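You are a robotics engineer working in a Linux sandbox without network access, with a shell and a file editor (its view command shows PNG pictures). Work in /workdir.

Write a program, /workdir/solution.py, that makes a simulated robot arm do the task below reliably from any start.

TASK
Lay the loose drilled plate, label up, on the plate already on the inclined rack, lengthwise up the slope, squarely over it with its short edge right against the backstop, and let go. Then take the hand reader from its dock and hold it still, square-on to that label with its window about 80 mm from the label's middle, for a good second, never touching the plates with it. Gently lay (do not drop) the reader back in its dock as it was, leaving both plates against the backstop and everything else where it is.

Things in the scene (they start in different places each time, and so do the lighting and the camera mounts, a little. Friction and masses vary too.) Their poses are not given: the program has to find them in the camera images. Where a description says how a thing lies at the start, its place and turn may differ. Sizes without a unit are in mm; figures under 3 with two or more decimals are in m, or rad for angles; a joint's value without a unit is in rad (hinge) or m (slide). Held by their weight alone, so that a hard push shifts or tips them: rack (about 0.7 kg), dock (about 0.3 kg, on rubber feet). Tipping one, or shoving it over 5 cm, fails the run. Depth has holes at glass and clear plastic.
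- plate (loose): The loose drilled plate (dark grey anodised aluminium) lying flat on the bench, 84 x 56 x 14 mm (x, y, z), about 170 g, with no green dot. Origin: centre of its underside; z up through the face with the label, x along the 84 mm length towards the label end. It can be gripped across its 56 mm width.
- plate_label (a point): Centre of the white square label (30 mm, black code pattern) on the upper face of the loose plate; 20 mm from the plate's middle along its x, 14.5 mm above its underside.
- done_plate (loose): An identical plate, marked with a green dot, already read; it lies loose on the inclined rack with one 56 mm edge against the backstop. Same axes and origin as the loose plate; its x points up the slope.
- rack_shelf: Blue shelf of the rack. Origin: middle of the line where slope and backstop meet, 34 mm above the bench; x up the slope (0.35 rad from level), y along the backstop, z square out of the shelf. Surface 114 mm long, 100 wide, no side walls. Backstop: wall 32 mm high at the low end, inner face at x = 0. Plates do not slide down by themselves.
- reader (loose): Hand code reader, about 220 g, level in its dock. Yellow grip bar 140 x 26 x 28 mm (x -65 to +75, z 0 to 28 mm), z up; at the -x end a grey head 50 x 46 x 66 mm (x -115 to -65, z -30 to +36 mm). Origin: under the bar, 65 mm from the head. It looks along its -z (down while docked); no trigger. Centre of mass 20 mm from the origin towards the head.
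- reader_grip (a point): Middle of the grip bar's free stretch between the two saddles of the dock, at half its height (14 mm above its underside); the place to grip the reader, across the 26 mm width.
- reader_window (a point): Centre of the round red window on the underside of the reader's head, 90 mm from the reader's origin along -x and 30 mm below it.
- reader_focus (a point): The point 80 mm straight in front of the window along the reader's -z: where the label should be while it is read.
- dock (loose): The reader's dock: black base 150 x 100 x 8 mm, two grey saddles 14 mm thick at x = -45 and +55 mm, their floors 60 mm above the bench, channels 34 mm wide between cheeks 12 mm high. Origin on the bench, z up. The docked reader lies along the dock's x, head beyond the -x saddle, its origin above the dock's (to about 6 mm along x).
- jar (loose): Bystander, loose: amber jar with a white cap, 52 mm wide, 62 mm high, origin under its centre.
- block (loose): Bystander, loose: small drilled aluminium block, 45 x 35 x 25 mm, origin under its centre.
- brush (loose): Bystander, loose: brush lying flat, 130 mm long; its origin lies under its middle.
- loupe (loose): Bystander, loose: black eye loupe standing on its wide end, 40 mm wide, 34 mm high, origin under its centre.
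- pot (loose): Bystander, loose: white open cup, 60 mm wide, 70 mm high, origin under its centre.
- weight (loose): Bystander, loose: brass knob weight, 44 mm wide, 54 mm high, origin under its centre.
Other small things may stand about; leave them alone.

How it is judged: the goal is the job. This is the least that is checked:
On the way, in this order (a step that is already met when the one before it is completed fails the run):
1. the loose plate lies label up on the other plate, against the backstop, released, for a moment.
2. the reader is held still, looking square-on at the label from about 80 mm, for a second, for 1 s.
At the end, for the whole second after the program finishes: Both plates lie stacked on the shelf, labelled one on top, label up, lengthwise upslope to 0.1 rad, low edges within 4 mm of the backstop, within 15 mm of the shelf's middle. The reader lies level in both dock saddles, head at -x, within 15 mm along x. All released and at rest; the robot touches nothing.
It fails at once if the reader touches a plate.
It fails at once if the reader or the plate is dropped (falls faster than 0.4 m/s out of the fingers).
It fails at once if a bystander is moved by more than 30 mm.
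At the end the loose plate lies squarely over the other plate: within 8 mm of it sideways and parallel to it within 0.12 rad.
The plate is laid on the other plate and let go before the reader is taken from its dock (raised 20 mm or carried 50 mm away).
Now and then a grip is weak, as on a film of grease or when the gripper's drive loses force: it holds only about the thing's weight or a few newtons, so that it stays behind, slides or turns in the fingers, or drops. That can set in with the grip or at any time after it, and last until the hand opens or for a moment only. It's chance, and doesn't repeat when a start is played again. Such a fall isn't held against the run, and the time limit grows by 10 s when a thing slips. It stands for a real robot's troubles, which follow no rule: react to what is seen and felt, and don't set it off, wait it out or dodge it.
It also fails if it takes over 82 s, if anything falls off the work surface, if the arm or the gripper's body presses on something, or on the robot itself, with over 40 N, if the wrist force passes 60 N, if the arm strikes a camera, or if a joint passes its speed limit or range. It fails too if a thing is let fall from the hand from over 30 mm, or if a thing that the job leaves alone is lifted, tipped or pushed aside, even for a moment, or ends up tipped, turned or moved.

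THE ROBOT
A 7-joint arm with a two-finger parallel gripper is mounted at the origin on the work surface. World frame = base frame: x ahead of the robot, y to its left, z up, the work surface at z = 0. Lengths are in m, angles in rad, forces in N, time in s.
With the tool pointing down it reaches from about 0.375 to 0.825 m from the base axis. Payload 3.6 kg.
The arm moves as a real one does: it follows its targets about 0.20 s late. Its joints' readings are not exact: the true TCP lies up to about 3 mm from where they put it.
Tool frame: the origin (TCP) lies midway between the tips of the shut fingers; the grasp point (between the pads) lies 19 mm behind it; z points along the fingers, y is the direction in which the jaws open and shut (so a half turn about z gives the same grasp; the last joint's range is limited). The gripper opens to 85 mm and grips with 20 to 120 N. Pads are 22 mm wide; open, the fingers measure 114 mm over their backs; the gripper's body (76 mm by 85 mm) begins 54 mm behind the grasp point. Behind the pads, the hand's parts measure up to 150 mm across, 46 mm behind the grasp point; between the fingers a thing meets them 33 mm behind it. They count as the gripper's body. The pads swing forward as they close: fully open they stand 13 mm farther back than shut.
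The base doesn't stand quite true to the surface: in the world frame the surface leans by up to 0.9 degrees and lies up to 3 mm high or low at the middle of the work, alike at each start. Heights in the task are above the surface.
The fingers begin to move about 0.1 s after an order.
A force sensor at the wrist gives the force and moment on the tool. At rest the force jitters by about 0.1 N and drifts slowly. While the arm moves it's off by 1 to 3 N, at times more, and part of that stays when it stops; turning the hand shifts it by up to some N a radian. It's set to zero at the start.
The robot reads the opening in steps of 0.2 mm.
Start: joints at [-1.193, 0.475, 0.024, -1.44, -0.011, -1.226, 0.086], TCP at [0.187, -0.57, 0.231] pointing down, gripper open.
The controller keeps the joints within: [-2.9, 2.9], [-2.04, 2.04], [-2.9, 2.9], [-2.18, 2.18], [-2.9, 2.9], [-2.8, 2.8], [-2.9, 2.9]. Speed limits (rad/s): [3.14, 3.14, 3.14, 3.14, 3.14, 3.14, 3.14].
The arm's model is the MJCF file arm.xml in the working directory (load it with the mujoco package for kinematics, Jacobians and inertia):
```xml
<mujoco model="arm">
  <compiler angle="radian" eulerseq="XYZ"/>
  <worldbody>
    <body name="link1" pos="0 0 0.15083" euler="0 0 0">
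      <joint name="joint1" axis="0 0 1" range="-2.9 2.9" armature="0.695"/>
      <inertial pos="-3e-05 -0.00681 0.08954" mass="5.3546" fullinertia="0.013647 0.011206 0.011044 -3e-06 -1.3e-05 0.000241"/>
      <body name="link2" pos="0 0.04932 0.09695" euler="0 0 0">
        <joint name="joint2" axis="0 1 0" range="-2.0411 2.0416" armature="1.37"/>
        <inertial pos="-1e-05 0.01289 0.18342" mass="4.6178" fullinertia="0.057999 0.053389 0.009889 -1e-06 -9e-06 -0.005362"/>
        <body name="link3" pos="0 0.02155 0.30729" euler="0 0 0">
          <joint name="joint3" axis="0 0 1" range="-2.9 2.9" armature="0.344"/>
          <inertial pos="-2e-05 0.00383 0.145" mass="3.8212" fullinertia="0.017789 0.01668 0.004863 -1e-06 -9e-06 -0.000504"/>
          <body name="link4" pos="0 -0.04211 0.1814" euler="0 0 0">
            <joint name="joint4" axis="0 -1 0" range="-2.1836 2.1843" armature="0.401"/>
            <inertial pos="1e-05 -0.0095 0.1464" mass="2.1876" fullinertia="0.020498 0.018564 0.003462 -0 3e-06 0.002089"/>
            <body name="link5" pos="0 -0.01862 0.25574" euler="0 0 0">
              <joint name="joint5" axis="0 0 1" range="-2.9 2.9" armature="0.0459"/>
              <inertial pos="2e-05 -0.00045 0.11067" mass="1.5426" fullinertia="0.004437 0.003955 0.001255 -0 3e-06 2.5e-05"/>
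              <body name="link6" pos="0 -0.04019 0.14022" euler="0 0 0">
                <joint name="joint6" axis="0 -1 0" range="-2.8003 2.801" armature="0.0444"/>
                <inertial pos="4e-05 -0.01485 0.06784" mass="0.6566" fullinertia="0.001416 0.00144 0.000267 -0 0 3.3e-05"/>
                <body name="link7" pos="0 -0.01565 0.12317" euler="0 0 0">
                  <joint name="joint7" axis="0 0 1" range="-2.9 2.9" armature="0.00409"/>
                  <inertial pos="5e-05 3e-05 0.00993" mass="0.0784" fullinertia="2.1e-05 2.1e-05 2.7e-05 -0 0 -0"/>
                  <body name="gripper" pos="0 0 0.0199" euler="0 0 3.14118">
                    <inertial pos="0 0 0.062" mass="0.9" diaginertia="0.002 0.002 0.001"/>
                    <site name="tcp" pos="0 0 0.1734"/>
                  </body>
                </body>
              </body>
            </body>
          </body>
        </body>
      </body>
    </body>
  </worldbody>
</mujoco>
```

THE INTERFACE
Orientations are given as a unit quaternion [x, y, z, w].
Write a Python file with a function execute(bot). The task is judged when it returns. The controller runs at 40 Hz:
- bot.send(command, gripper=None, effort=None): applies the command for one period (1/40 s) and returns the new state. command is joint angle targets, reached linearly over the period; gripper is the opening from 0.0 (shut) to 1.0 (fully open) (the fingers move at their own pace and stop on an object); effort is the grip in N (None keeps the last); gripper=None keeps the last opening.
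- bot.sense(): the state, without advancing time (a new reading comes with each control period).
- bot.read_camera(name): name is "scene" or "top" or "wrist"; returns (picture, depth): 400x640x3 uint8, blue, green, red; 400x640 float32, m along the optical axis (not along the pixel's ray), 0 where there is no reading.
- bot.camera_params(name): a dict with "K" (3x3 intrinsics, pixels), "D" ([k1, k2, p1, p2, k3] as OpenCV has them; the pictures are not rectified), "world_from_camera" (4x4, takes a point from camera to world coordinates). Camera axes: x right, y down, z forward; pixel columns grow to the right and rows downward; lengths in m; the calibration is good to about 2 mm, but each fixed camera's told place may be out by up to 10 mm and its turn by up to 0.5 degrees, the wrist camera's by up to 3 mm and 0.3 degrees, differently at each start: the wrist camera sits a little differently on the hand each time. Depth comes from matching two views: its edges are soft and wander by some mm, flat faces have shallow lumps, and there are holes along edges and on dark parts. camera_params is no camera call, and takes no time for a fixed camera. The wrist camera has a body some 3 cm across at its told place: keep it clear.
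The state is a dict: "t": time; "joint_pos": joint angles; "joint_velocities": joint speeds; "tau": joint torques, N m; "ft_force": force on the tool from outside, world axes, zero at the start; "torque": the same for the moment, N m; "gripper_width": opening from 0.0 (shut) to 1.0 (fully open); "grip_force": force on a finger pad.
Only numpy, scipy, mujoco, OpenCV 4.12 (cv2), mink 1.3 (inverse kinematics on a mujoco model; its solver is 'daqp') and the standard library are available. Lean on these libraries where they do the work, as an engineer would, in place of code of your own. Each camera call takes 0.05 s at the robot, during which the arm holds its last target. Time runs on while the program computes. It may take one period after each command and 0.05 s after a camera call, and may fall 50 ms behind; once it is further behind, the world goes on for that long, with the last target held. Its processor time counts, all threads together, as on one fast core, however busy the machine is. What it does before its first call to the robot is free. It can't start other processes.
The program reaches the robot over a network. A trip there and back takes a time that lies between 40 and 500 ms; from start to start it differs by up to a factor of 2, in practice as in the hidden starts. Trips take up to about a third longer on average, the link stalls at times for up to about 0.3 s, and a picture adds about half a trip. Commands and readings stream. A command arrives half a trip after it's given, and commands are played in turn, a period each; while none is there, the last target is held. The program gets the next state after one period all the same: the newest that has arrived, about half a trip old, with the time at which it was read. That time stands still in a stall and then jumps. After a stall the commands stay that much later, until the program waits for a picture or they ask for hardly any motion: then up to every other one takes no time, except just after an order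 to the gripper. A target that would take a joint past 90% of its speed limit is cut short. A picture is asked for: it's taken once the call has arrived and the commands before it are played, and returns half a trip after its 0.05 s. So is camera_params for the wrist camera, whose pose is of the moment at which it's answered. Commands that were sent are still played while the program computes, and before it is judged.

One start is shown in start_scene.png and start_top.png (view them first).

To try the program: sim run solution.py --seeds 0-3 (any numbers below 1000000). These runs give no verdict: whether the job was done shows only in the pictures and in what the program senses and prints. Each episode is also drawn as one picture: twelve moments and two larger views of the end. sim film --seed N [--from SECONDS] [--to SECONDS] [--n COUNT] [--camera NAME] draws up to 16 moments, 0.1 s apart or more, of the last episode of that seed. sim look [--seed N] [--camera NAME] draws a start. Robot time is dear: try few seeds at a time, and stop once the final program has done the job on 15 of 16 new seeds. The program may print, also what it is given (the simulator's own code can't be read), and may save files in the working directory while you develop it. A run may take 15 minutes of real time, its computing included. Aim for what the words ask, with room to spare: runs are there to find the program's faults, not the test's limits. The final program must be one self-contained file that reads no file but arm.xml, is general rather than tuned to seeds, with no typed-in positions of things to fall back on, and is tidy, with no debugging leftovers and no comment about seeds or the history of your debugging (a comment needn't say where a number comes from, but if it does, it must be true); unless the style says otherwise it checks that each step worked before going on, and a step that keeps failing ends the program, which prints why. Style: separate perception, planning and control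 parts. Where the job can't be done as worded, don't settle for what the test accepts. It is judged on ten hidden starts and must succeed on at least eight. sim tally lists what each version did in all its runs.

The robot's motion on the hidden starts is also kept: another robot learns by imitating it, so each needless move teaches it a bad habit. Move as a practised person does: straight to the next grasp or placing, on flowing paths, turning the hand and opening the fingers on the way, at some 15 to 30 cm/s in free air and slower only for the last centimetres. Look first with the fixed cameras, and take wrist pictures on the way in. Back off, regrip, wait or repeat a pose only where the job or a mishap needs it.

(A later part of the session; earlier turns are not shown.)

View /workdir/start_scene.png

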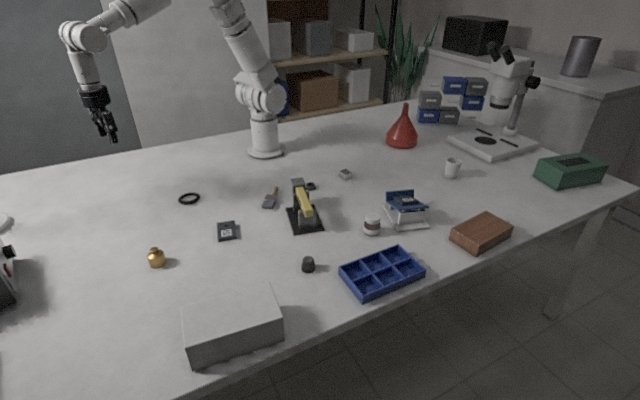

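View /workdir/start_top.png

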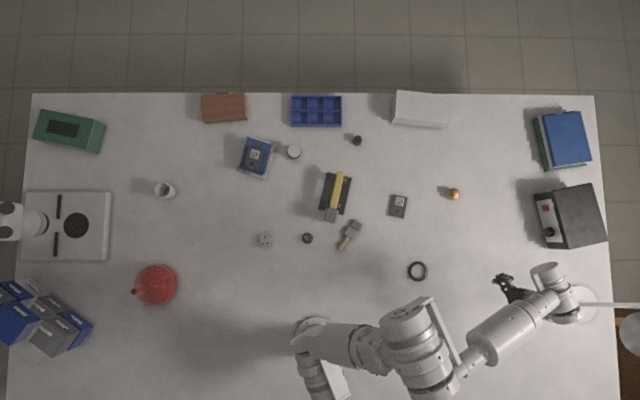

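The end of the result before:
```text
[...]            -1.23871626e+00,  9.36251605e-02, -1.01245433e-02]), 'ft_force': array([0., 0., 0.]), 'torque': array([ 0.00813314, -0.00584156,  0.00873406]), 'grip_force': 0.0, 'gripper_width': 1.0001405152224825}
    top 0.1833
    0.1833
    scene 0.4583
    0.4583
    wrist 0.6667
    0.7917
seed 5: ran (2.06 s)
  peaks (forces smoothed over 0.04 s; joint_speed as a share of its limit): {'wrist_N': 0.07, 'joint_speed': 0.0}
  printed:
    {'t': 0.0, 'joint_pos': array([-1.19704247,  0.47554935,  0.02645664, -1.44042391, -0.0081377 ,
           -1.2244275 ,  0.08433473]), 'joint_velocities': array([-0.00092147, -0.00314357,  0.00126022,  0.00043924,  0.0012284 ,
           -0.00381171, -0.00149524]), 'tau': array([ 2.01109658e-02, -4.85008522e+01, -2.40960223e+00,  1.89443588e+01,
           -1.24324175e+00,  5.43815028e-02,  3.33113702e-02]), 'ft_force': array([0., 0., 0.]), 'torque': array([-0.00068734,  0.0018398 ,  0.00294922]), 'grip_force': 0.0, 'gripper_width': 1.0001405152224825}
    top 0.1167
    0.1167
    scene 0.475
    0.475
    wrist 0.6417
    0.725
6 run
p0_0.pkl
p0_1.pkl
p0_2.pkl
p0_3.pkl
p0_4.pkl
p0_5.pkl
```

```bash
cd /workdir; cat > a0.py <<'E'
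import pickle,cv2,numpy as np,mujoco
np.set_printoptions(precision=4,suppress=True)
m=mujoco.MjModel.from_xml_path('arm.xml');dd=mujoco.MjData(m)
rows=[]
for n in range(6):
    d=pickle.load(open(f'data/p0_{n}.pkl','rb'))
    dd.qpos[:]=d['s']['joint_pos'];mujoco.mj_forward(m,dd)
    T=np.eye(4);T[:3,:3]=dd.site_xmat[0].reshape(3,3);T[:3,3]=dd.site_xpos[0]
    if n==0: print(T)
    print((np.linalg.inv(T)@d['wrist'][2]['world_from_camera'])[:3], d['wrist'][2]['K'][:2].ravel(), d['top'][2]['world_from_camera'][:3,3])
    im,dp,p=d['top']
    u,v=np.meshgrid(np.arange(640),np.arange(400))
    r=cv2.undistortPoints(np.stack([u,v],-1).reshape(-1,1,2).astype(float),p['K'],p['D']).reshape(400,640,2)
    P=np.dstack([r*dp[...,None],dp])@p['world_from_camera'][:3,:3].T+p['world_from_camera'][:3,3]
    z=np.clip((P[...,2]+0.02)/0.12*255,0,255).astype(np.uint8)
    c=cv2.applyColorMap(z,cv2.COLORMAP_JET);c[dp==0]=0
    if n<3: rows.append(np.hstack([cv2.resize(a[125:265,190:470],None,fx=3,fy=3,interpolation=cv2.INTER_NEAREST) for a in (im,c)]))
cv2.imwrite('m.png',np.vstack(rows))
E
python a0.py
```

View /workdir/m.png

```text
[[ 0.3108 -0.9505  0.0047  0.1874]
 [-0.9505 -0.3108  0.0003 -0.5705]
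 [ 0.0012 -0.0046 -1.      0.231 ]
 [ 0.      0.      0.      1.    ]]
[[-0.0001 -0.9465 -0.3226  0.0828]
 [ 1.     -0.     -0.0003 -0.0006]
 [ 0.0002 -0.3226  0.9465 -0.1424]] [397.298    0.     313.3424   0.     397.298  200.9707] [0.3536 0.0162 1.4157]
[[-0.0001 -0.9465 -0.3227  0.0828]
 [ 1.     -0.     -0.0003 -0.0006]
 [ 0.0002 -0.3227  0.9465 -0.1424]] [397.298    0.     313.3424   0.     397.298  200.9707] [0.3812 0.0148 1.4255]
[[-0.0001 -0.9465 -0.3226  0.0828]
 [ 1.     -0.     -0.0003 -0.0006]
 [ 0.0002 -0.3226  0.9465 -0.1424]] [397.298    0.     313.3424   0.     397.298  200.9707] [0.3686 0.0313 1.4254]
[[-0.0001 -0.9465 -0.3226  0.0828]
 [ 1.     -0.     -0.0003 -0.0006]
 [ 0.0003 -0.3226  0.9465 -0.1424]] [397.298    0.     313.3424   0.     397.298  200.9707] [0.376  0.004  1.3978]
[[-0.0001 -0.9465 -0.3227  0.0828]
 [ 1.     -0.     -0.0003 -0.0006]
 [ 0.0002 -0.3227  0.9465 -0.1424]] [397.298    0.     313.3424   0.     397.298  200.9707] [0.3555 0.0025 1.4174]
[[-0.0001 -0.9465 -0.3226  0.0828]
 [ 1.     -0.     -0.0003 -0.0006]
 [ 0.0002 -0.3226  0.9465 -0.1424]] [397.298    0.     313.3424   0.     397.298  200.9707] [0.3656 0.0267 1.4061]
```

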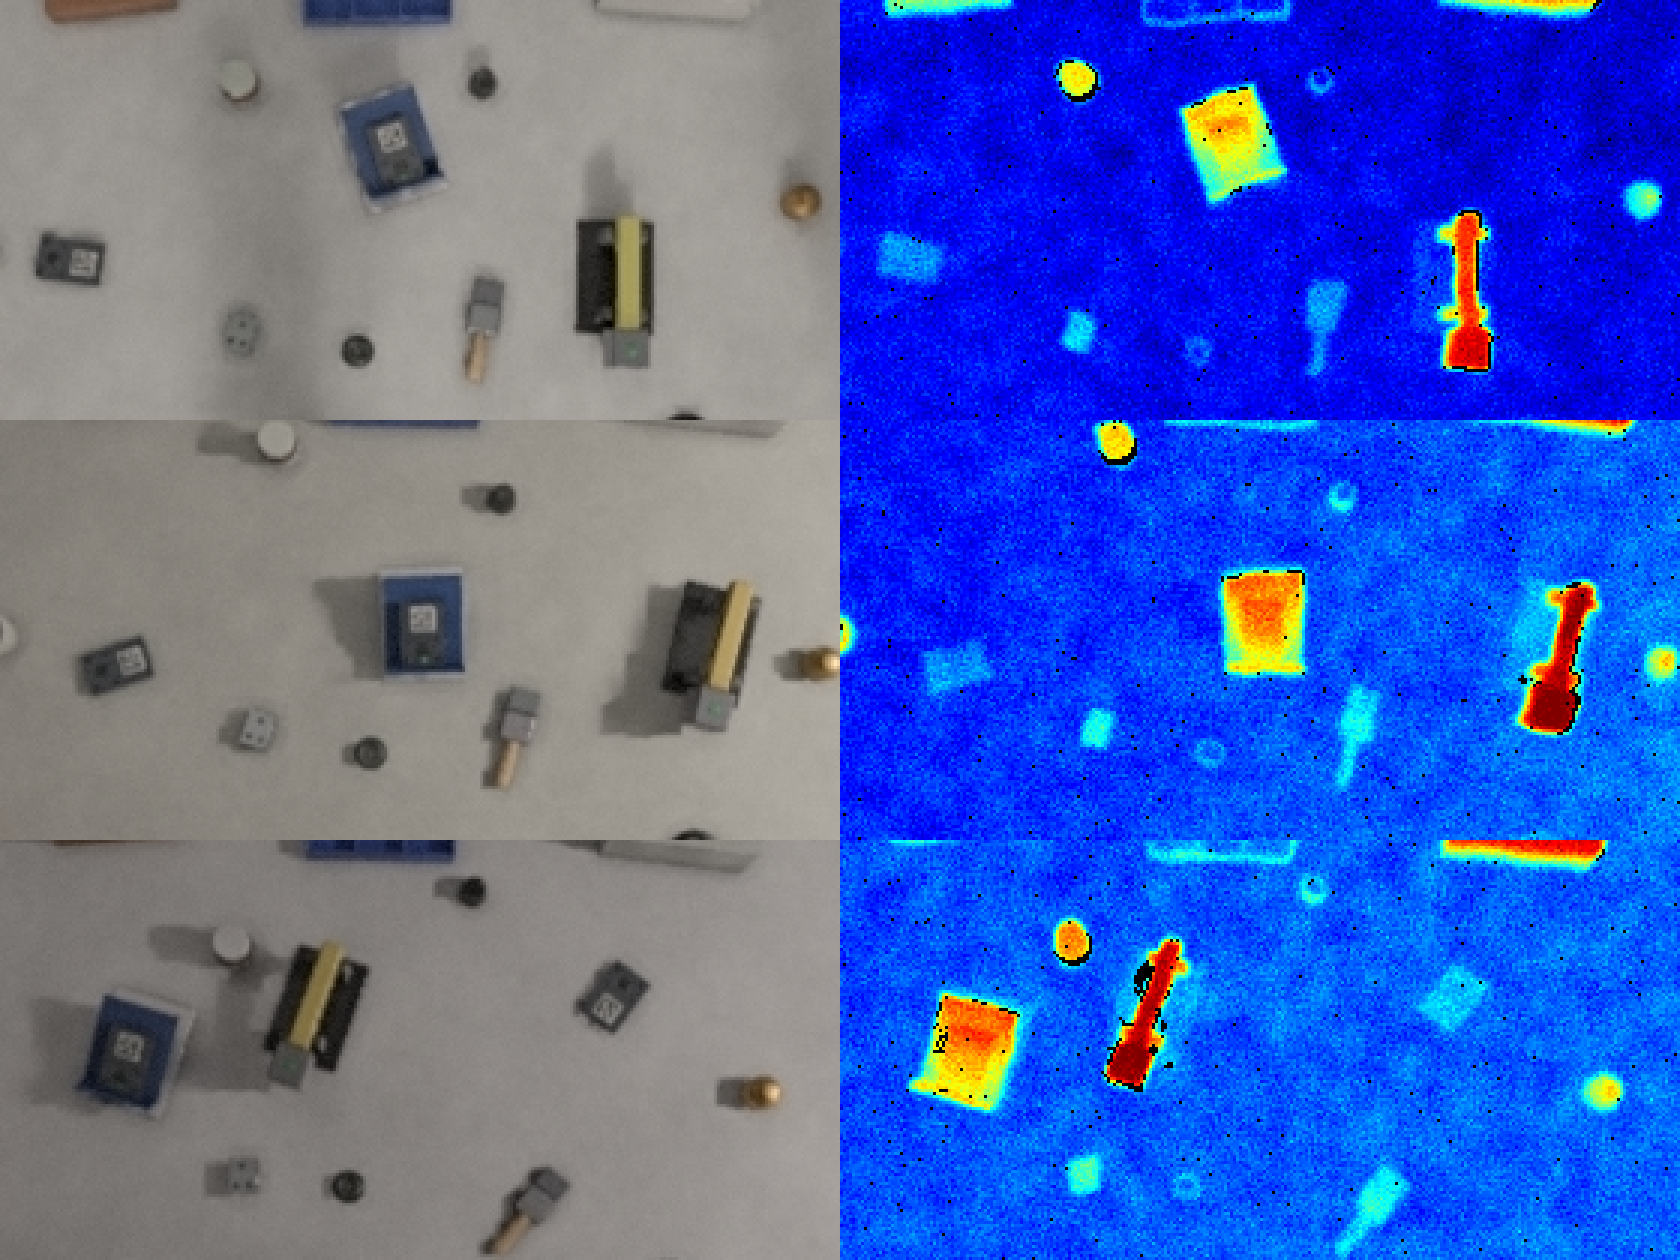

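```bash
cd /workdir; cat > base.py <<'E'
import cv2, mink, mujoco, numpy as np
from scipy.spatial.transform import Rotation
DT=0.025
DOWN=np.diag([1.,-1.,-1.])
def wrap(a): return (a+np.pi)%(2*np.pi)-np.pi
def frame(p=(0,0,0),yaw=0.,pitch=0.):
    T=np.eye(4);T[:3,:3]=Rotation.from_euler('ZY',[yaw,-pitch]).as_matrix();T[:3,3]=p;return T
def to_vec(T):
    R=T[:3,:3]@DOWN; z=R[:,2]; ax=np.cross([0,0,1],z); s=np.linalg.norm(ax)
    tilt=ax*(np.arctan2(s,z[2])/s if s>1e-9 else 1)
    Rz=Rotation.from_rotvec(-tilt).as_matrix()@R
    h=np.arctan2(T[1,3],T[0,3])
    return np.r_[T[:3,3],tilt[:2],h+wrap(np.arctan2(Rz[1,0],Rz[0,0])-h)]
def from_vec(v):
    T=np.eye(4);T[:3,3]=v[:3]
    T[:3,:3]=(Rotation.from_rotvec([v[3],v[4],0])*Rotation.from_rotvec([0,0,v[5]])).as_matrix()@DOWN
    return T
class Kin:
    def __init__(s):
        s.m=mujoco.MjModel.from_xml_path('arm.xml');s.d=mujoco.MjData(s.m)
        s.c=mink.Configuration(s.m)
        s.task=mink.FrameTask('tcp','site',1.,.3)
        s.post=mink.PostureTask(s.m,cost=np.array([0,0,1,0,1,0,0])*2e-3);s.post.set_target(np.zeros(7))
        s.lim=[mink.ConfigurationLimit(s.m,min_distance_from_limits=.06)]
    def fk(s,q):
        s.d.qpos[:]=q;mujoco.mj_kinematics(s.m,s.d)
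        T=np.eye(4);T[:3,:3]=s.d.site_xmat[0].reshape(3,3);T[:3,3]=s.d.site_xpos[0];return T
    def ik(s,T,q,n=2):
        s.c.update(q);s.task.set_target(mink.SE3.from_matrix(T))
        for _ in range(n):
            s.c.integrate_inplace(mink.solve_ik(s.c,[s.task,s.post],DT,'daqp',damping=1e-4,limits=s.lim),DT)
        return s.c.q.copy()
def cloud(im,dp,p):
    u,v=np.meshgrid(np.arange(640.),np.arange(400.))
    r=cv2.undistortPoints(np.stack([u,v],-1).reshape(-1,1,2),p['K'],p['D']).reshape(400,640,2)
    T=p['world_from_camera']
    return np.dstack([r*dp[...,None],dp])@T[:3,:3].T+T[:3,3]
def coarse(im,dp,p):
    P=cloud(im,dp,p);r=np.hypot(P[...,0],P[...,1])
    ok=(dp>0)&(r>.33)&(r<.86)&(P[...,0]>.25)&(abs(P[...,1])<.55)
    Q=P[ok&(abs(P[...,2])<.04)];A=np.c_[Q[:,:2],np.ones(len(Q))];k=np.ones(len(Q),bool)
    for t in(.01,.005,.004):
        c=np.linalg.lstsq(A[k],Q[k,2],rcond=None)[0];k=abs(A@c-Q[:,2])<t
    h=P[...,2]-P[...,:2]@c[:2]-c[2]
    f=im.astype(np.float32);w=np.median(f[ok&(abs(h)<.004)],0);f/=w
    b,g,rr=cv2.split(f)
    def comps(m):
        n,l=cv2.connectedComponents(m.astype(np.uint8));return sorted([l==i for i in range(1,n)],key=lambda x:-x.sum())
    y=comps(ok&(h>.065)&(h<.11)&(np.minimum(g,rr)>1.45*b))[0]
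    Y=P[y][:,:2];cy=Y.mean(0);ax=np.linalg.svd(Y-cy,full_matrices=False)[2][0]
    H=P[ok&(h>.08)&(h<.11)][:,:2]-cy;H=H[np.linalg.norm(H,axis=1)<.13]
    if (H@ax).mean()>0: ax=-ax
    reader=frame(np.r_[cy-.005*ax,.06],np.arctan2(ax[1],ax[0]))
    bl=comps(cv2.morphologyEx((ok&(h>.028)&(h<.09)&(b>1.4*rr)).astype(np.uint8),cv2.MORPH_CLOSE,np.ones((5,5))))[0]&ok&(h>.028)
    B=P[bl];(cx,cyy),sz,an=cv2.minAreaRect((B[:,:2]*1000).astype(np.float32))
    gr=np.linalg.lstsq(np.c_[B[:,:2],np.ones(len(B))],B[:,2],rcond=None)[0]
    an=np.radians(an);ga=np.arctan2(gr[1],gr[0]);an+=np.round((ga-an)/(np.pi/2))*np.pi/2
    rack=frame([cx/1e3-.046*np.cos(an),cyy/1e3-.046*np.sin(an),.034],an,.35)
    best=None
    for m in comps(cv2.morphologyEx((ok&(h>.007)&(h<.022)).astype(np.uint8),cv2.MORPH_OPEN,np.ones((3,3))))[:12]:
        m&=ok
        (cx,cyy),s2,a2=cv2.minAreaRect((P[m][:,:2]*1000).astype(np.float32))
        e=abs(max(s2)-84)+abs(min(s2)-56)
        if best is None or e<best[0]: best=(e,m,np.array([cx,cyy])/1e3,np.radians(a2)+(np.pi/2 if s2[1]>s2[0] else 0))
    e,m,cc,a=best
    x=(P[m][:,:2]-cc)@[np.cos(a),np.sin(a)];gg=g[m]
    if gg[(x>.005)&(x<.033)].mean()<gg[(x<-.005)&(x>-.033)].mean(): a+=np.pi
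    print('coarse',c.round(4),'rack',np.round(sz),'plate err',round(e,1))
    return frame(np.r_[cc,0],a),rack,reader
E
cat > a1.py <<'E'
from base import *
import pickle,time
np.set_printoptions(precision=3,suppress=True)
for n in range(6):
    d=pickle.load(open(f'data/p0_{n}.pkl','rb'))
    for T in coarse(*d['top']): print(T[:3,3],round(np.arctan2(T[1,0],T[0,0]),2))
k=Kin();q=d['s']['joint_pos'];T=k.fk(q);t=time.time()
for i in range(100): q=k.ik(T,q)
print(time.time()-t,q,k.fk(q)-T)
E
python a1.py
```

```text
coarse [-0.006  0.003 -0.003] rack [117.  95.] plate err 3.5
[0.492 0.423 0.   ] -1.94
[ 0.585 -0.013  0.034] 0.31
[ 0.452 -0.286  0.06 ] -0.03
coarse [-0.004 -0.01   0.005] rack [118.  96.] plate err 7.7
[0.472 0.36  0.   ] -1.54
[ 0.492 -0.038  0.034] 0.04
[ 0.533 -0.405  0.06 ] -0.25
coarse [ 0.    -0.003  0.006] rack [ 96. 119.] plate err 4.6
[ 0.637 -0.31   0.   ] 2.42
[0.501 0.331 0.034] -0.29
[0.614 0.086 0.06 ] -0.32
coarse [-0.005 -0.003  0.012] rack [100. 122.] plate err 7.5
[0.553 0.199 0.   ] -1.17
[ 0.506 -0.315  0.034] -0.38
[ 0.68 -0.03  0.06] 0.16
coarse [-0.006 -0.004 -0.005] rack [ 95. 122.] plate err 7.1
[ 0.607 -0.218  0.   ] -1.4
[0.542 0.318 0.034] -0.27
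[ 0.551 -0.047  0.06 ] -0.2
coarse [-0.003 -0.005  0.001] rack [100. 125.] plate err 8.1
[ 0.632 -0.034  0.   ] 2.35
[ 0.514 -0.205  0.034] -0.21
[0.615 0.262 0.06 ] -0.31
0.016035079956054688 [-1.181  0.48   0.002 -1.435  0.004 -1.225  0.075] [[-0. -0. -0. -0.]
 [-0.  0. -0.  0.]
 [ 0.  0. -0. -0.]
 [ 0.  0.  0.  0.]]
```

```bash
cd /workdir; cat base.py > probe1.py; cat >> probe1.py <<'E'
import pickle,time
def execute(bot):
    k=Kin();log=[];pics=[]
    im,dp=bot.read_camera('top');pp=bot.camera_params('top');plate,rack,reader=coarse(im,dp,pp)
    st={'q':np.array(bot.sense()['joint_pos'])};st['v']=to_vec(k.fk(st['q']))
    def send(g=None):
        s=bot.send(st['q'],g);log.append((st['q'].copy(),s));return s
    def go(T,g=None):
        v1=to_vec(T);v0=st['v'];n=int(max(np.linalg.norm(v1[:3]-v0[:3])/.22,abs(v1[5]-v0[5])/1.,.6)/DT)
        for i in range(1,n+1):
            u=i/n;s=u**3*(10-15*u+6*u*u);st['q']=k.ik(from_vec(v0+s*(v1-v0)),st['q']);send(g)
        st['v']=v1
        for i in range(24): send()
    def pic(name):
        s0=bot.sense();im,dp=bot.read_camera('wrist');s=bot.sense();pics.append((name,im,dp,bot.camera_params('wrist'),s))
    D=np.eye(4);D[:3,:3]=DOWN
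    pic('start')
    go(plate@frame((0,0,.15))@D);pic('plate')
    go(plate@frame((0,0,.08))@D);pic('plate')
    go(plate@frame((0,0,.2))@D)
    go(rack@frame((.042,0,.14))@D);pic('rack')
    go(rack@frame((.03,0,.10))@D,.66);pic('rack')
    go(reader@frame((0,0,.11))@D,1.);pic('reader')
    go(reader@frame((0,0,.065))@D,.6);pic('reader')
    pickle.dump(dict(log=log,pics=pics,top=(im,dp,pp),coarse=(plate,rack,reader)),open(f'/workdir/data/p1_{int(plate[1,3]*1000)}.pkl','wb'))
E
sim run probe1.py --seeds 0-2; ls data pics
```

```text
seed 0: ran (18.38 s, 0.07 s of it while the program computed)
  peaks (forces smoothed over 0.04 s; joint_speed as a share of its limit): {'wrist_N': 1.77, 'joint_speed': 0.46}
  printed:
    coarse [-0.0052 -0.0033  0.0119] rack [100. 122.] plate err 7.5
seed 1: ran (18.49 s, 0.06 s of it while the program computed)
  peaks (forces smoothed over 0.04 s; joint_speed as a share of its limit): {'wrist_N': 2.35, 'joint_speed': 0.81}
  printed:
    coarse [-0.0057  0.0032 -0.0034] rack [117.  95.] plate err 3.5
seed 2: ran (18.12 s, 0.06 s of it while the program computed)
  peaks (forces smoothed over 0.04 s; joint_speed as a share of its limit): {'wrist_N': 3.21, 'joint_speed': 0.85}
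  printed:
    coarse [ 0.0003 -0.0031  0.0056] rack [ 96. 119.] plate err 4.6
seed 0 drawn, picture: /workdir/pics/film_9_0.png
seed 1 drawn, picture: /workdir/pics/film_9_1.png
seed 2 drawn, picture: /workdir/pics/film_9_2.png
3 run
data:
p0_0.pkl
p0_1.pkl
p0_2.pkl
p0_3.pkl
p0_4.pkl
p0_5.pkl
p1_-310.pkl
p1_198.pkl
p1_423.pkl

pics:
film_9_0.png
film_9_1.png
film_9_2.png
look_1.png
look_2.png
look_3.png
look_4.png
look_5.png
look_6.png
look_7.png
```

```bash
cd /workdir; cat > a2.py <<'E'
from base import *
import pickle,sys
np.set_printoptions(precision=4,suppress=True,linewidth=160)
k=Kin()
for nm in ('198','423','-310'):
    d=pickle.load(open(f'data/p1_{nm}.pkl','rb'))
    ims=[];ds=[]
    for name,im,dp,p,s in d['pics'][1:]:
        P=cloud(im,dp,p);z=np.clip((P[...,2]+0.01)/0.11*255,0,255).astype(np.uint8)
        c=cv2.applyColorMap(z,cv2.COLORMAP_JET);c[dp==0]=0;ims.append(im);ds.append(c)
        print(name,(np.linalg.inv(k.fk(s['joint_pos']))@p['world_from_camera'])[:3].ravel())
    cv2.imwrite(f'm{nm}.png',np.vstack([np.hstack(ims[0::2]),np.hstack(ds[0::2]),np.hstack(ims[1::2]),np.hstack(ds[1::2])]))
    L=d['log']
    if nm=='198':
      for i in range(0,len(L),6):
        q,s=L[i];print(i,round(s['t'],3),k.fk(q)[:3,3],(k.fk(s['joint_pos'])[:3,3]-k.fk(q)[:3,3])*1e3,s['ft_force'].round(2),s['torque'].round(3),round(s['gripper_width'],3))
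E
python a2.py
```

View /workdir/m198.png

View /workdir/pics/film_9_0.png

```text
plate [-0.     -0.9465 -0.3227  0.0828  1.      0.     -0.0002 -0.0006  0.0002 -0.3227  0.9465 -0.1424]
plate [ 0.0009 -0.9465 -0.3226  0.0823  1.      0.0009  0.0001 -0.0007  0.0002 -0.3226  0.9465 -0.1424]
rack [-0.0001 -0.9465 -0.3226  0.0829  1.     -0.     -0.0003 -0.0006  0.0003 -0.3226  0.9465 -0.1424]
rack [-0.0001 -0.9465 -0.3227  0.0828  1.     -0.     -0.0003 -0.0006  0.0003 -0.3227  0.9465 -0.1424]
reader [ 0.0018 -0.9464 -0.323   0.083   1.      0.0018  0.0003 -0.0021  0.0003 -0.323   0.9464 -0.1424]
reader [-0.0001 -0.9465 -0.3227  0.0828  1.     -0.     -0.0003 -0.0006  0.0003 -0.3227  0.9465 -0.1424]
0 0.667 [ 0.1874 -0.5705  0.2309] [-0.0002 -0.0158  0.0142] [-0.17 -0.08  0.02] [-0.012  0.004 -0.008] 1.0
6 0.808 [ 0.1877 -0.5699  0.2309] [-0.3098 -0.6751  0.0854] [-0.03 -0.24 -0.01] [-0.007  0.002  0.005] 1.0
12 0.942 [ 0.1893 -0.5665  0.2305] [-1.9688 -4.011   0.4394] [ 0.02 -0.43 -0.09] [-0.004 -0.009  0.   ] 1.0
18 1.092 [ 0.1929 -0.5588  0.2297] [ -6.2876 -11.6231   1.466 ] [-0.17  0.09 -0.02] [-0.002  0.007  0.002] 1.0
24 1.25 [ 0.1993 -0.5455  0.2283] [-10.0009 -23.5374   3.7907] [-0.25 -0.34  0.14] [-0.025  0.006 -0.003] 1.0
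30 1.408 [ 0.2086 -0.526   0.2262] [-15.7371 -34.609    4.2435] [-0.26  0.5  -0.46] [0.003 0.016 0.006] 1.0
36 1.567 [ 0.221  -0.4998  0.2235] [-21.8335 -46.9654   5.247 ] [-0.83 -0.17 -0.12] [-0.014  0.039 -0.002] 1.0
42 1.708 [ 0.2366 -0.467   0.22  ] [-29.2084 -62.5161   6.8385] [ 0.   -0.09 -0.2 ] [-0.021  0.024 -0.002] 1.0
48 1.867 [ 0.2551 -0.4282  0.216 ] [-35.3122 -75.8109   8.3324] [ 0.03 -0.3  -0.13] [-0.012  0.03   0.008] 1.0
54 1.983 [ 0.2762 -0.3838  0.2113] [-44.9455 -96.4667  10.6154] [-0.22 -0.58 -0.08] [-0.015  0.016  0.003] 1.0
60 2.142 [ 0.2995 -0.3349  0.2061] [ -50.3624 -107.263    11.8921] [-1.11  0.51  0.07] [-0.015  0.019  0.001] 1.0
66 2.3 [ 0.3244 -0.2824  0.2006] [ -53.2999 -114.7938   12.7573] [-0.42  0.81  0.62] [-0.01   0.021 -0.003] 1.0
72 2.458 [ 0.3504 -0.2277  0.1949] [ -55.0504 -119.445    13.313 ] [-0.58 -0.03 -0.64] [-0.006  0.029 -0.004] 1.0
78 2.617 [ 0.3769 -0.172   0.189 ] [ -55.4052 -120.9639   13.4873] [-0.46 -0.23 -0.29] [-0.006  0.005  0.008] 1.0
84 2.767 [ 0.4033 -0.1166  0.1832] [ -55.9258 -122.4979   13.6341] [ 0.69  1.52 -1.26] [0.004 0.025 0.001] 1.0
90 2.917 [ 0.4288 -0.0628  0.1775] [ -55.2483 -121.244    13.5052] [ 0.88  0.11 -0.6 ] [0.002 0.011 0.002] 1.0
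96 3.067 [ 0.453  -0.012   0.1722] [ -53.3991 -116.7417   14.7595] [-0.21  0.59  0.55] [-0.014  0.002 -0.   ] 1.0
102 3.217 [0.4753 0.0348 0.1672] [ -53.742  -107.7615   12.941 ] [-0.76 -0.99  0.67] [ 0.009  0.01  -0.001] 1.0
108 3.367 [0.4951 0.0765 0.1629] [-49.6399 -97.825   12.1807] [-0.56 -0.91 -0.28] [-0.001  0.016 -0.004] 1.0
114 3.508 [0.5122 0.1124 0.1591] [-44.7884 -87.5163  11.346 ] [ 0.39  0.91 -1.01] [ 0.038  0.013 -0.005] 1.0
120 3.658 [0.5262 0.1419 0.156 ] [-38.8143 -73.6896  10.0293] [-1.03 -0.14 -0.73] [ 0.008  0.006 -0.011] 1.0
126 3.792 [0.5371 0.1648 0.1536] [-34.3297 -62.8277   8.957 ] [-0.43 -0.33  0.13] [0.019 0.028 0.001] 1.0
132 3.967 [0.5449 0.1811 0.1518] [-25.0486 -42.8771   6.9553] [-0.67  0.32 -0.57] [ 0.021  0.023 -0.005] 1.0
138 4.117 [0.5498 0.1915 0.1508] [-18.6791 -28.87     5.5138] [ 0.03 -0.42 -0.  ] [0.012 0.003 0.005] 1.0
144 4.258 [0.5523 0.1968 0.1502] [-12.1978 -17.8902   3.892 ] [-0.08 -0.31  0.3 ] [ 0.006  0.012 -0.003] 1.0
150 4.417 [0.5532 0.1986 0.15  ] [-5.8395 -8.8048  1.7455] [-0.94  0.6  -0.17] [0.013 0.018 0.007] 1.0
156 4.567 [0.5532 0.1987 0.15  ] [-2.1829 -3.4451  0.5635] [-0.26  0.26 -0.28] [ 0.008  0.012 -0.004] 1.0
162 4.717 [0.5532 0.1987 0.15  ] [-0.5834 -1.1493  0.1294] [-0.68  0.13  0.02] [-0.001  0.018  0.003] 1.0
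168 4.867 [0.5532 0.1987 0.15  ] [-0.1103 -0.4667  0.0404] [-0.7  -0.04 -0.06] [-0.003  0.029  0.003] 1.0
174 5.008 [0.5532 0.1987 0.15  ] [-0.001  -0.2587  0.0296] [-0.68  0.02 -0.26] [0.002 0.032 0.001] 1.0
180 5.55 [0.5532 0.1987 0.1496] [-0.0002 -0.0116  0.4004] [-0.7  -0.07  0.04] [0.    0.025 0.001] 1.0
186 5.692 [0.5532 0.1987 0.1338] [ 0.0017  0.0002 16.2298] [-0.81 -0.05 -0.1 ] [-0.     0.027  0.007] 1.0
192 5.85 [0.5532 0.1987 0.1012] [-0.262  -0.2206 47.2127] [-2.4  -0.67  0.56] [-0.048  0.17   0.007] 1.0
198 6.0 [0.5532 0.1987 0.0813] [ 2.5665  1.1722 52.8673] [0.3  0.75 1.03] [0.006 0.028 0.005] 1.0
204 6.15 [0.5532 0.1987 0.08  ] [ 0.751   0.4674 26.5484] [-0.72  0.46  0.11] [0.008 0.008 0.006] 1.0
210 6.3 [0.5532 0.1987 0.08  ] [ 0.3858 -0.0923  7.3734] [-1.14 -0.23 -0.58] [0.009 0.023 0.01 ] 1.0
216 6.442 [0.5532 0.1987 0.08  ] [ 0.7157 -1.033   2.0285] [-0.71  0.2  -0.31] [-0.003  0.015  0.01 ] 1.0
222 6.6 [0.5532 0.1987 0.08  ] [ 1.019  -2.0614  0.7179] [-0.65  0.03  0.04] [0.001 0.031 0.002] 1.0
228 7.108 [0.5532 0.1987 0.0822] [ 0.0791 -0.1828 -2.1031] [-0.89  0.39 -0.11] [0.005 0.028 0.002] 1.0
234 7.258 [0.5532 0.1987 0.1163] [  0.018   -0.0475 -36.2617] [-0.79  0.28 -0.1 ] [0.007 0.025 0.002] 1.0
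240 7.417 [0.5532 0.1987 0.1722] [ -2.3644  -0.6409 -89.6743] [-1.29  0.22 -1.91] [-0.007  0.035 -0.005] 1.0
246 7.567 [0.5532 0.1987 0.1993] [ -2.6187  -0.8587 -85.1139] [-0.26  0.46 -1.73] [0.    0.008 0.003] 1.0
252 7.708 [0.5532 0.1987 0.2   ] [ -0.7752  -0.18   -41.3855] [-0.79  1.05  0.59] [0.003 0.019 0.005] 1.0
258 7.867 [0.5532 0.1987 0.2   ] [ -0.7775   0.0206 -12.2533] [-0.34  0.25  1.01] [0.01  0.023 0.002] 1.0
264 7.983 [0.5532 0.1987 0.2   ] [-1.0015 -0.0375 -5.3115] [-0.96 -0.14  0.12] [0.005 0.032 0.003] 1.0
270 8.15 [0.5532 0.1987 0.2   ] [-0.7898  0.3664 -1.9387] [-0.7   0.26 -0.03] [0.006 0.015 0.004] 1.0
276 8.317 [0.5532 0.1983 0.2   ] [-0.3554  0.5809 -0.7295] [-0.69  0.13  0.13] [0.004 0.018 0.004] 1.0
282 8.467 [0.5526 0.1933 0.1998] [ 0.4148  5.4217 -0.0955] [-0.79  0.03  0.12] [0.003 0.018 0.005] 1.0
288 8.617 [0.5511 0.1789 0.1992] [ 2.093  19.6392  1.0602] [-0.69 -0.33 -0.34] [ 0.005  0.022 -0.005] 1.0
294 8.767 [0.5482 0.1528 0.1982] [ 5.3072 43.507   2.9154] [ 0.13  0.34 -0.25] [0.006 0.015 0.004] 1.0
300 8.917 [0.5441 0.1146 0.1967] [ 6.6268 74.2068  3.1367] [-1.48  1.92  0.44] [ 0.116  0.067 -0.004] 1.0
306 9.05 [0.5388 0.0659 0.1948] [ 10.8868 102.755    4.2929] [-1.52 -0.02  0.15] [ 0.033  0.041 -0.   ] 1.0
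312 9.217 [0.5326 0.0093 0.1926] [ 13.5566 123.0017   5.2481] [-1.49 -0.31 -1.  ] [0.053 0.064 0.008] 1.0
318 9.367 [ 0.526  -0.0516  0.1902] [ 15.5077 139.4625   6.0331] [-1.5   0.62 -0.17] [0.046 0.096 0.01 ] 1.0
324 9.45 [ 0.5193 -0.1129  0.1878] [ 19.4864 172.1325   7.3925] [-1.25  0.52  0.73] [0.048 0.111 0.004] 1.0
330 9.667 [ 0.513  -0.1705  0.1855] [ 17.6022 146.4049   6.4711] [-1.56 -0.69  0.74] [ 0.028  0.171 -0.003] 1.0
336 9.817 [ 0.5076 -0.2208  0.1835] [ 16.8656 135.5544   6.1728] [-2.12 -0.24 -1.42] [0.026 0.207 0.001] 1.0
342 9.942 [ 0.5032 -0.2608  0.1819] [ 15.3851 124.9674   5.9105] [-3.22  0.64 -1.83] [0.025 0.239 0.007] 1.0
348 10.1 [ 0.5001 -0.289   0.1808] [ 9.8475 91.3894  5.8672] [-2.62 -1.31 -1.29] [-0.012  0.293 -0.019] 1.0
354 10.258 [ 0.4984 -0.3052  0.1802] [ 4.5328 62.3703  4.8408] [-4.46 -0.47 -2.17] [ 0.034  0.307 -0.01 ] 1.0
360 10.408 [ 0.4977 -0.3115  0.1799] [-0.0106 35.0953  3.3431] [-4.4  -0.85 -0.98] [ 0.003  0.326 -0.017] 1.0
366 10.558 [ 0.4976 -0.3123  0.1799] [-2.8399 13.8092  2.5598] [-3.28 -1.42 -1.31] [ 0.017  0.341 -0.008] 1.0
372 10.717 [ 0.4976 -0.3123  0.1799] [-3.6409  2.3255  2.0645] [-3.76 -1.59 -0.54] [ 0.02   0.353 -0.016] 1.0
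378 10.858 [ 0.4976 -0.3123  0.1799] [-1.9894  0.0124  1.1613] [-3.83 -1.16 -1.31] [ 0.051  0.349 -0.008] 1.0
384 11.0 [ 0.4976 -0.3123  0.1799] [-0.8527 -0.0027  0.4469] [-3.45 -0.96 -1.86] [ 0.052  0.351 -0.006] 1.0
390 11.508 [ 0.4976 -0.3123  0.1799] [-0.0289  0.0539  0.0087] [-3.88 -1.09 -1.85] [ 0.046  0.356 -0.011] 1.0
396 11.658 [ 0.498  -0.3124  0.1729] [-0.3829  0.2027  7.022 ] [-3.91 -1.13 -1.63] [ 0.053  0.367 -0.007] 1.0
402 11.808 [ 0.499  -0.3128  0.154 ] [-0.8768  0.2938 25.472 ] [-3.93 -1.07 -1.54] [ 0.047  0.351 -0.007] 0.844
408 11.958 [ 0.4998 -0.3131  0.1399] [ 0.5952 -0.4935 33.9703] [-2.81 -1.27 -1.22] [ 0.048  0.328 -0.006] 0.66
414 12.1 [ 0.4999 -0.3132  0.1382] [ 0.1809 -0.0753 19.6289] [-3.67 -1.15 -1.92] [ 0.036  0.359 -0.015] 0.66
420 12.258 [ 0.4999 -0.3132  0.1382] [0.0023 0.021  5.3188] [-3.89 -0.33 -1.85] [ 0.06  0.37 -0.01] 0.66
426 12.392 [ 0.4999 -0.3132  0.1382] [ 0.1375 -0.0432  1.4557] [-3.94 -0.91 -1.52] [ 0.046  0.366 -0.012] 0.66
432 12.558 [ 0.4999 -0.3132  0.1382] [ 0.1775 -0.0313  0.4414] [-3.58 -0.89 -1.42] [ 0.05   0.342 -0.003] 0.66
438 13.05 [ 0.4999 -0.3131  0.1382] [-0.0168 -0.0407  0.0113] [-3.44 -1.03 -1.35] [0.051 0.341 0.007] 0.66
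444 13.2 [ 0.5032 -0.308   0.1388] [-3.2855 -5.135  -0.5823] [-3.38 -0.94 -1.25] [ 0.048  0.338 -0.016] 0.66
450 13.342 [ 0.5149 -0.2897  0.1409] [-14.8873 -23.4165  -2.6122] [-3.76 -1.37 -1.28] [ 0.021  0.354 -0.021] 0.865
456 13.5 [ 0.5363 -0.2561  0.1446] [-33.7512 -48.9896  -7.3909] [-4.6  -1.03 -1.9 ] [ 0.03   0.385 -0.014] 1.0
462 13.65 [ 0.5655 -0.2103  0.1498] [-50.1061 -76.3085  -9.9052] [-5.08 -1.87 -1.93] [-0.018  0.38  -0.018] 1.0
468 13.783 [ 0.5985 -0.1587  0.1556] [-64.644  -99.8349 -12.5699] [-4.61 -2.05 -0.58] [-0.001  0.344 -0.01 ] 1.0
474 13.95 [ 0.6302 -0.1091  0.1611] [ -65.0465 -102.1979  -12.6861] [-6.24 -2.3  -0.32] [-0.026  0.314  0.001] 1.0
480 14.1 [ 0.6559 -0.0688  0.1657] [-58.3398 -92.9381 -11.608 ] [-5.24 -1.3   0.84] [-0.041  0.255  0.019] 1.0
486 14.242 [ 0.6725 -0.0428  0.1686] [-45.6052 -72.7836  -9.4308] [-5.03 -2.52 -0.99] [-0.058  0.222  0.022] 1.0
492 14.4 [ 0.6796 -0.0317  0.1698] [-25.5943 -37.2067  -5.9711] [-4.21 -1.74 -0.49] [0.067 0.18  0.039] 1.0
498 14.55 [ 0.6805 -0.0303  0.17  ] [ -9.6612 -11.3651  -3.5032] [-4.77 -2.09 -0.42] [-0.038  0.192  0.049] 1.0
504 14.683 [ 0.6805 -0.0303  0.17  ] [-2.6642  0.419  -2.2673] [-5.39 -2.18 -0.26] [-0.054  0.182  0.048] 1.0
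510 14.842 [ 0.6805 -0.0303  0.17  ] [-0.4693  1.7781 -0.8361] [-5.58 -3.03 -0.23] [-0.101  0.184  0.042] 1.0
516 15.0 [ 0.6805 -0.0303  0.17  ] [-0.0609  0.3957 -0.1954] [-5.66 -3.08 -0.29] [-0.106  0.189  0.045] 1.0
522 15.517 [ 0.6805 -0.0303  0.17  ] [-0.2199 -2.3584  0.0663] [-5.93 -3.23 -0.09] [-0.105  0.196  0.053] 1.0
528 15.65 [ 0.6805 -0.0303  0.1624] [-0.14   -1.011   7.6428] [-4.99 -3.48 -0.28] [-0.112  0.183  0.038] 1.0
534 15.817 [ 0.6805 -0.0303  0.1421] [-0.564  -0.1031 27.0718] [-5.46 -2.98  0.11] [-0.104  0.188  0.043] 0.817
540 15.967 [ 0.6805 -0.0303  0.1268] [ 1.7778  0.0939 36.1358] [-5.12 -2.67  0.35] [-0.109  0.163  0.044] 0.601
546 16.117 [ 0.6805 -0.0303  0.125 ] [ 1.3375  0.2722 20.7802] [-5.1  -3.01  0.16] [-0.094  0.194  0.055] 0.599
552 16.267 [ 0.6805 -0.0303  0.125 ] [0.2406 0.1992 6.0974] [-5.37 -3.42 -0.49] [-0.108  0.196  0.059] 0.599
558 16.4 [ 0.6805 -0.0303  0.125 ] [0.1896 0.0848 1.6651] [-5.99 -3.3  -0.18] [-0.109  0.199  0.048] 0.599
564 16.567 [ 0.6805 -0.0303  0.125 ] [ 0.1903 -0.0052  0.5248] [-5.25 -2.8  -0.16] [-0.108  0.174  0.042] 0.599
plate [-0.0001 -0.9465 -0.3226  0.0828  1.      0.     -0.0003 -0.0006  0.0003 -0.3226  0.9465 -0.1424]
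plate [-0.0001 -0.9465 -0.3226  0.0829  1.     -0.0001 -0.0002 -0.0006  0.0002 -0.3226  0.9465 -0.1424]
rack [-0.0009 -0.9465 -0.3226  0.0827  1.     -0.0009 -0.0003 -0.0002  0.     -0.3226  0.9465 -0.1424]
rack [-0.0001 -0.9465 -0.3227  0.0828  1.     -0.     -0.0003 -0.0006  0.0003 -0.3227  0.9465 -0.1424]
reader [-0.0002 -0.9465 -0.3226  0.0828  1.     -0.0001 -0.0003 -0.0005  0.0002 -0.3226  0.9465 -0.1424]
reader [-0.0001 -0.9465 -0.3227  0.0828  1.     -0.     -0.0003 -0.0006  0.0003 -0.3227  0.9465 -0.1424]
plate [ 0.0012 -0.9465 -0.3226  0.0831  1.      0.0013  0.0002  0.0002  0.0002 -0.3226  0.9465 -0.1424]
plate [-0.0001 -0.9466 -0.3225  0.0829  1.     -0.     -0.0003 -0.0006  0.0003 -0.3225  0.9466 -0.1424]
rack [-0.0002 -0.9465 -0.3226  0.0829  1.     -0.0001 -0.0002 -0.0006  0.0002 -0.3226  0.9465 -0.1424]
rack [-0.0001 -0.9465 -0.3227  0.0828  1.     -0.     -0.0002 -0.0006  0.0002 -0.3227  0.9465 -0.1424]
reader [-0.0001 -0.9465 -0.3227  0.0829  1.     -0.     -0.0003 -0.0006  0.0003 -0.3227  0.9465 -0.1424]
reader [-0.0001 -0.9465 -0.3227  0.0828  1.     -0.0001 -0.0002 -0.0006  0.0002 -0.3227  0.9465 -0.1424]
```

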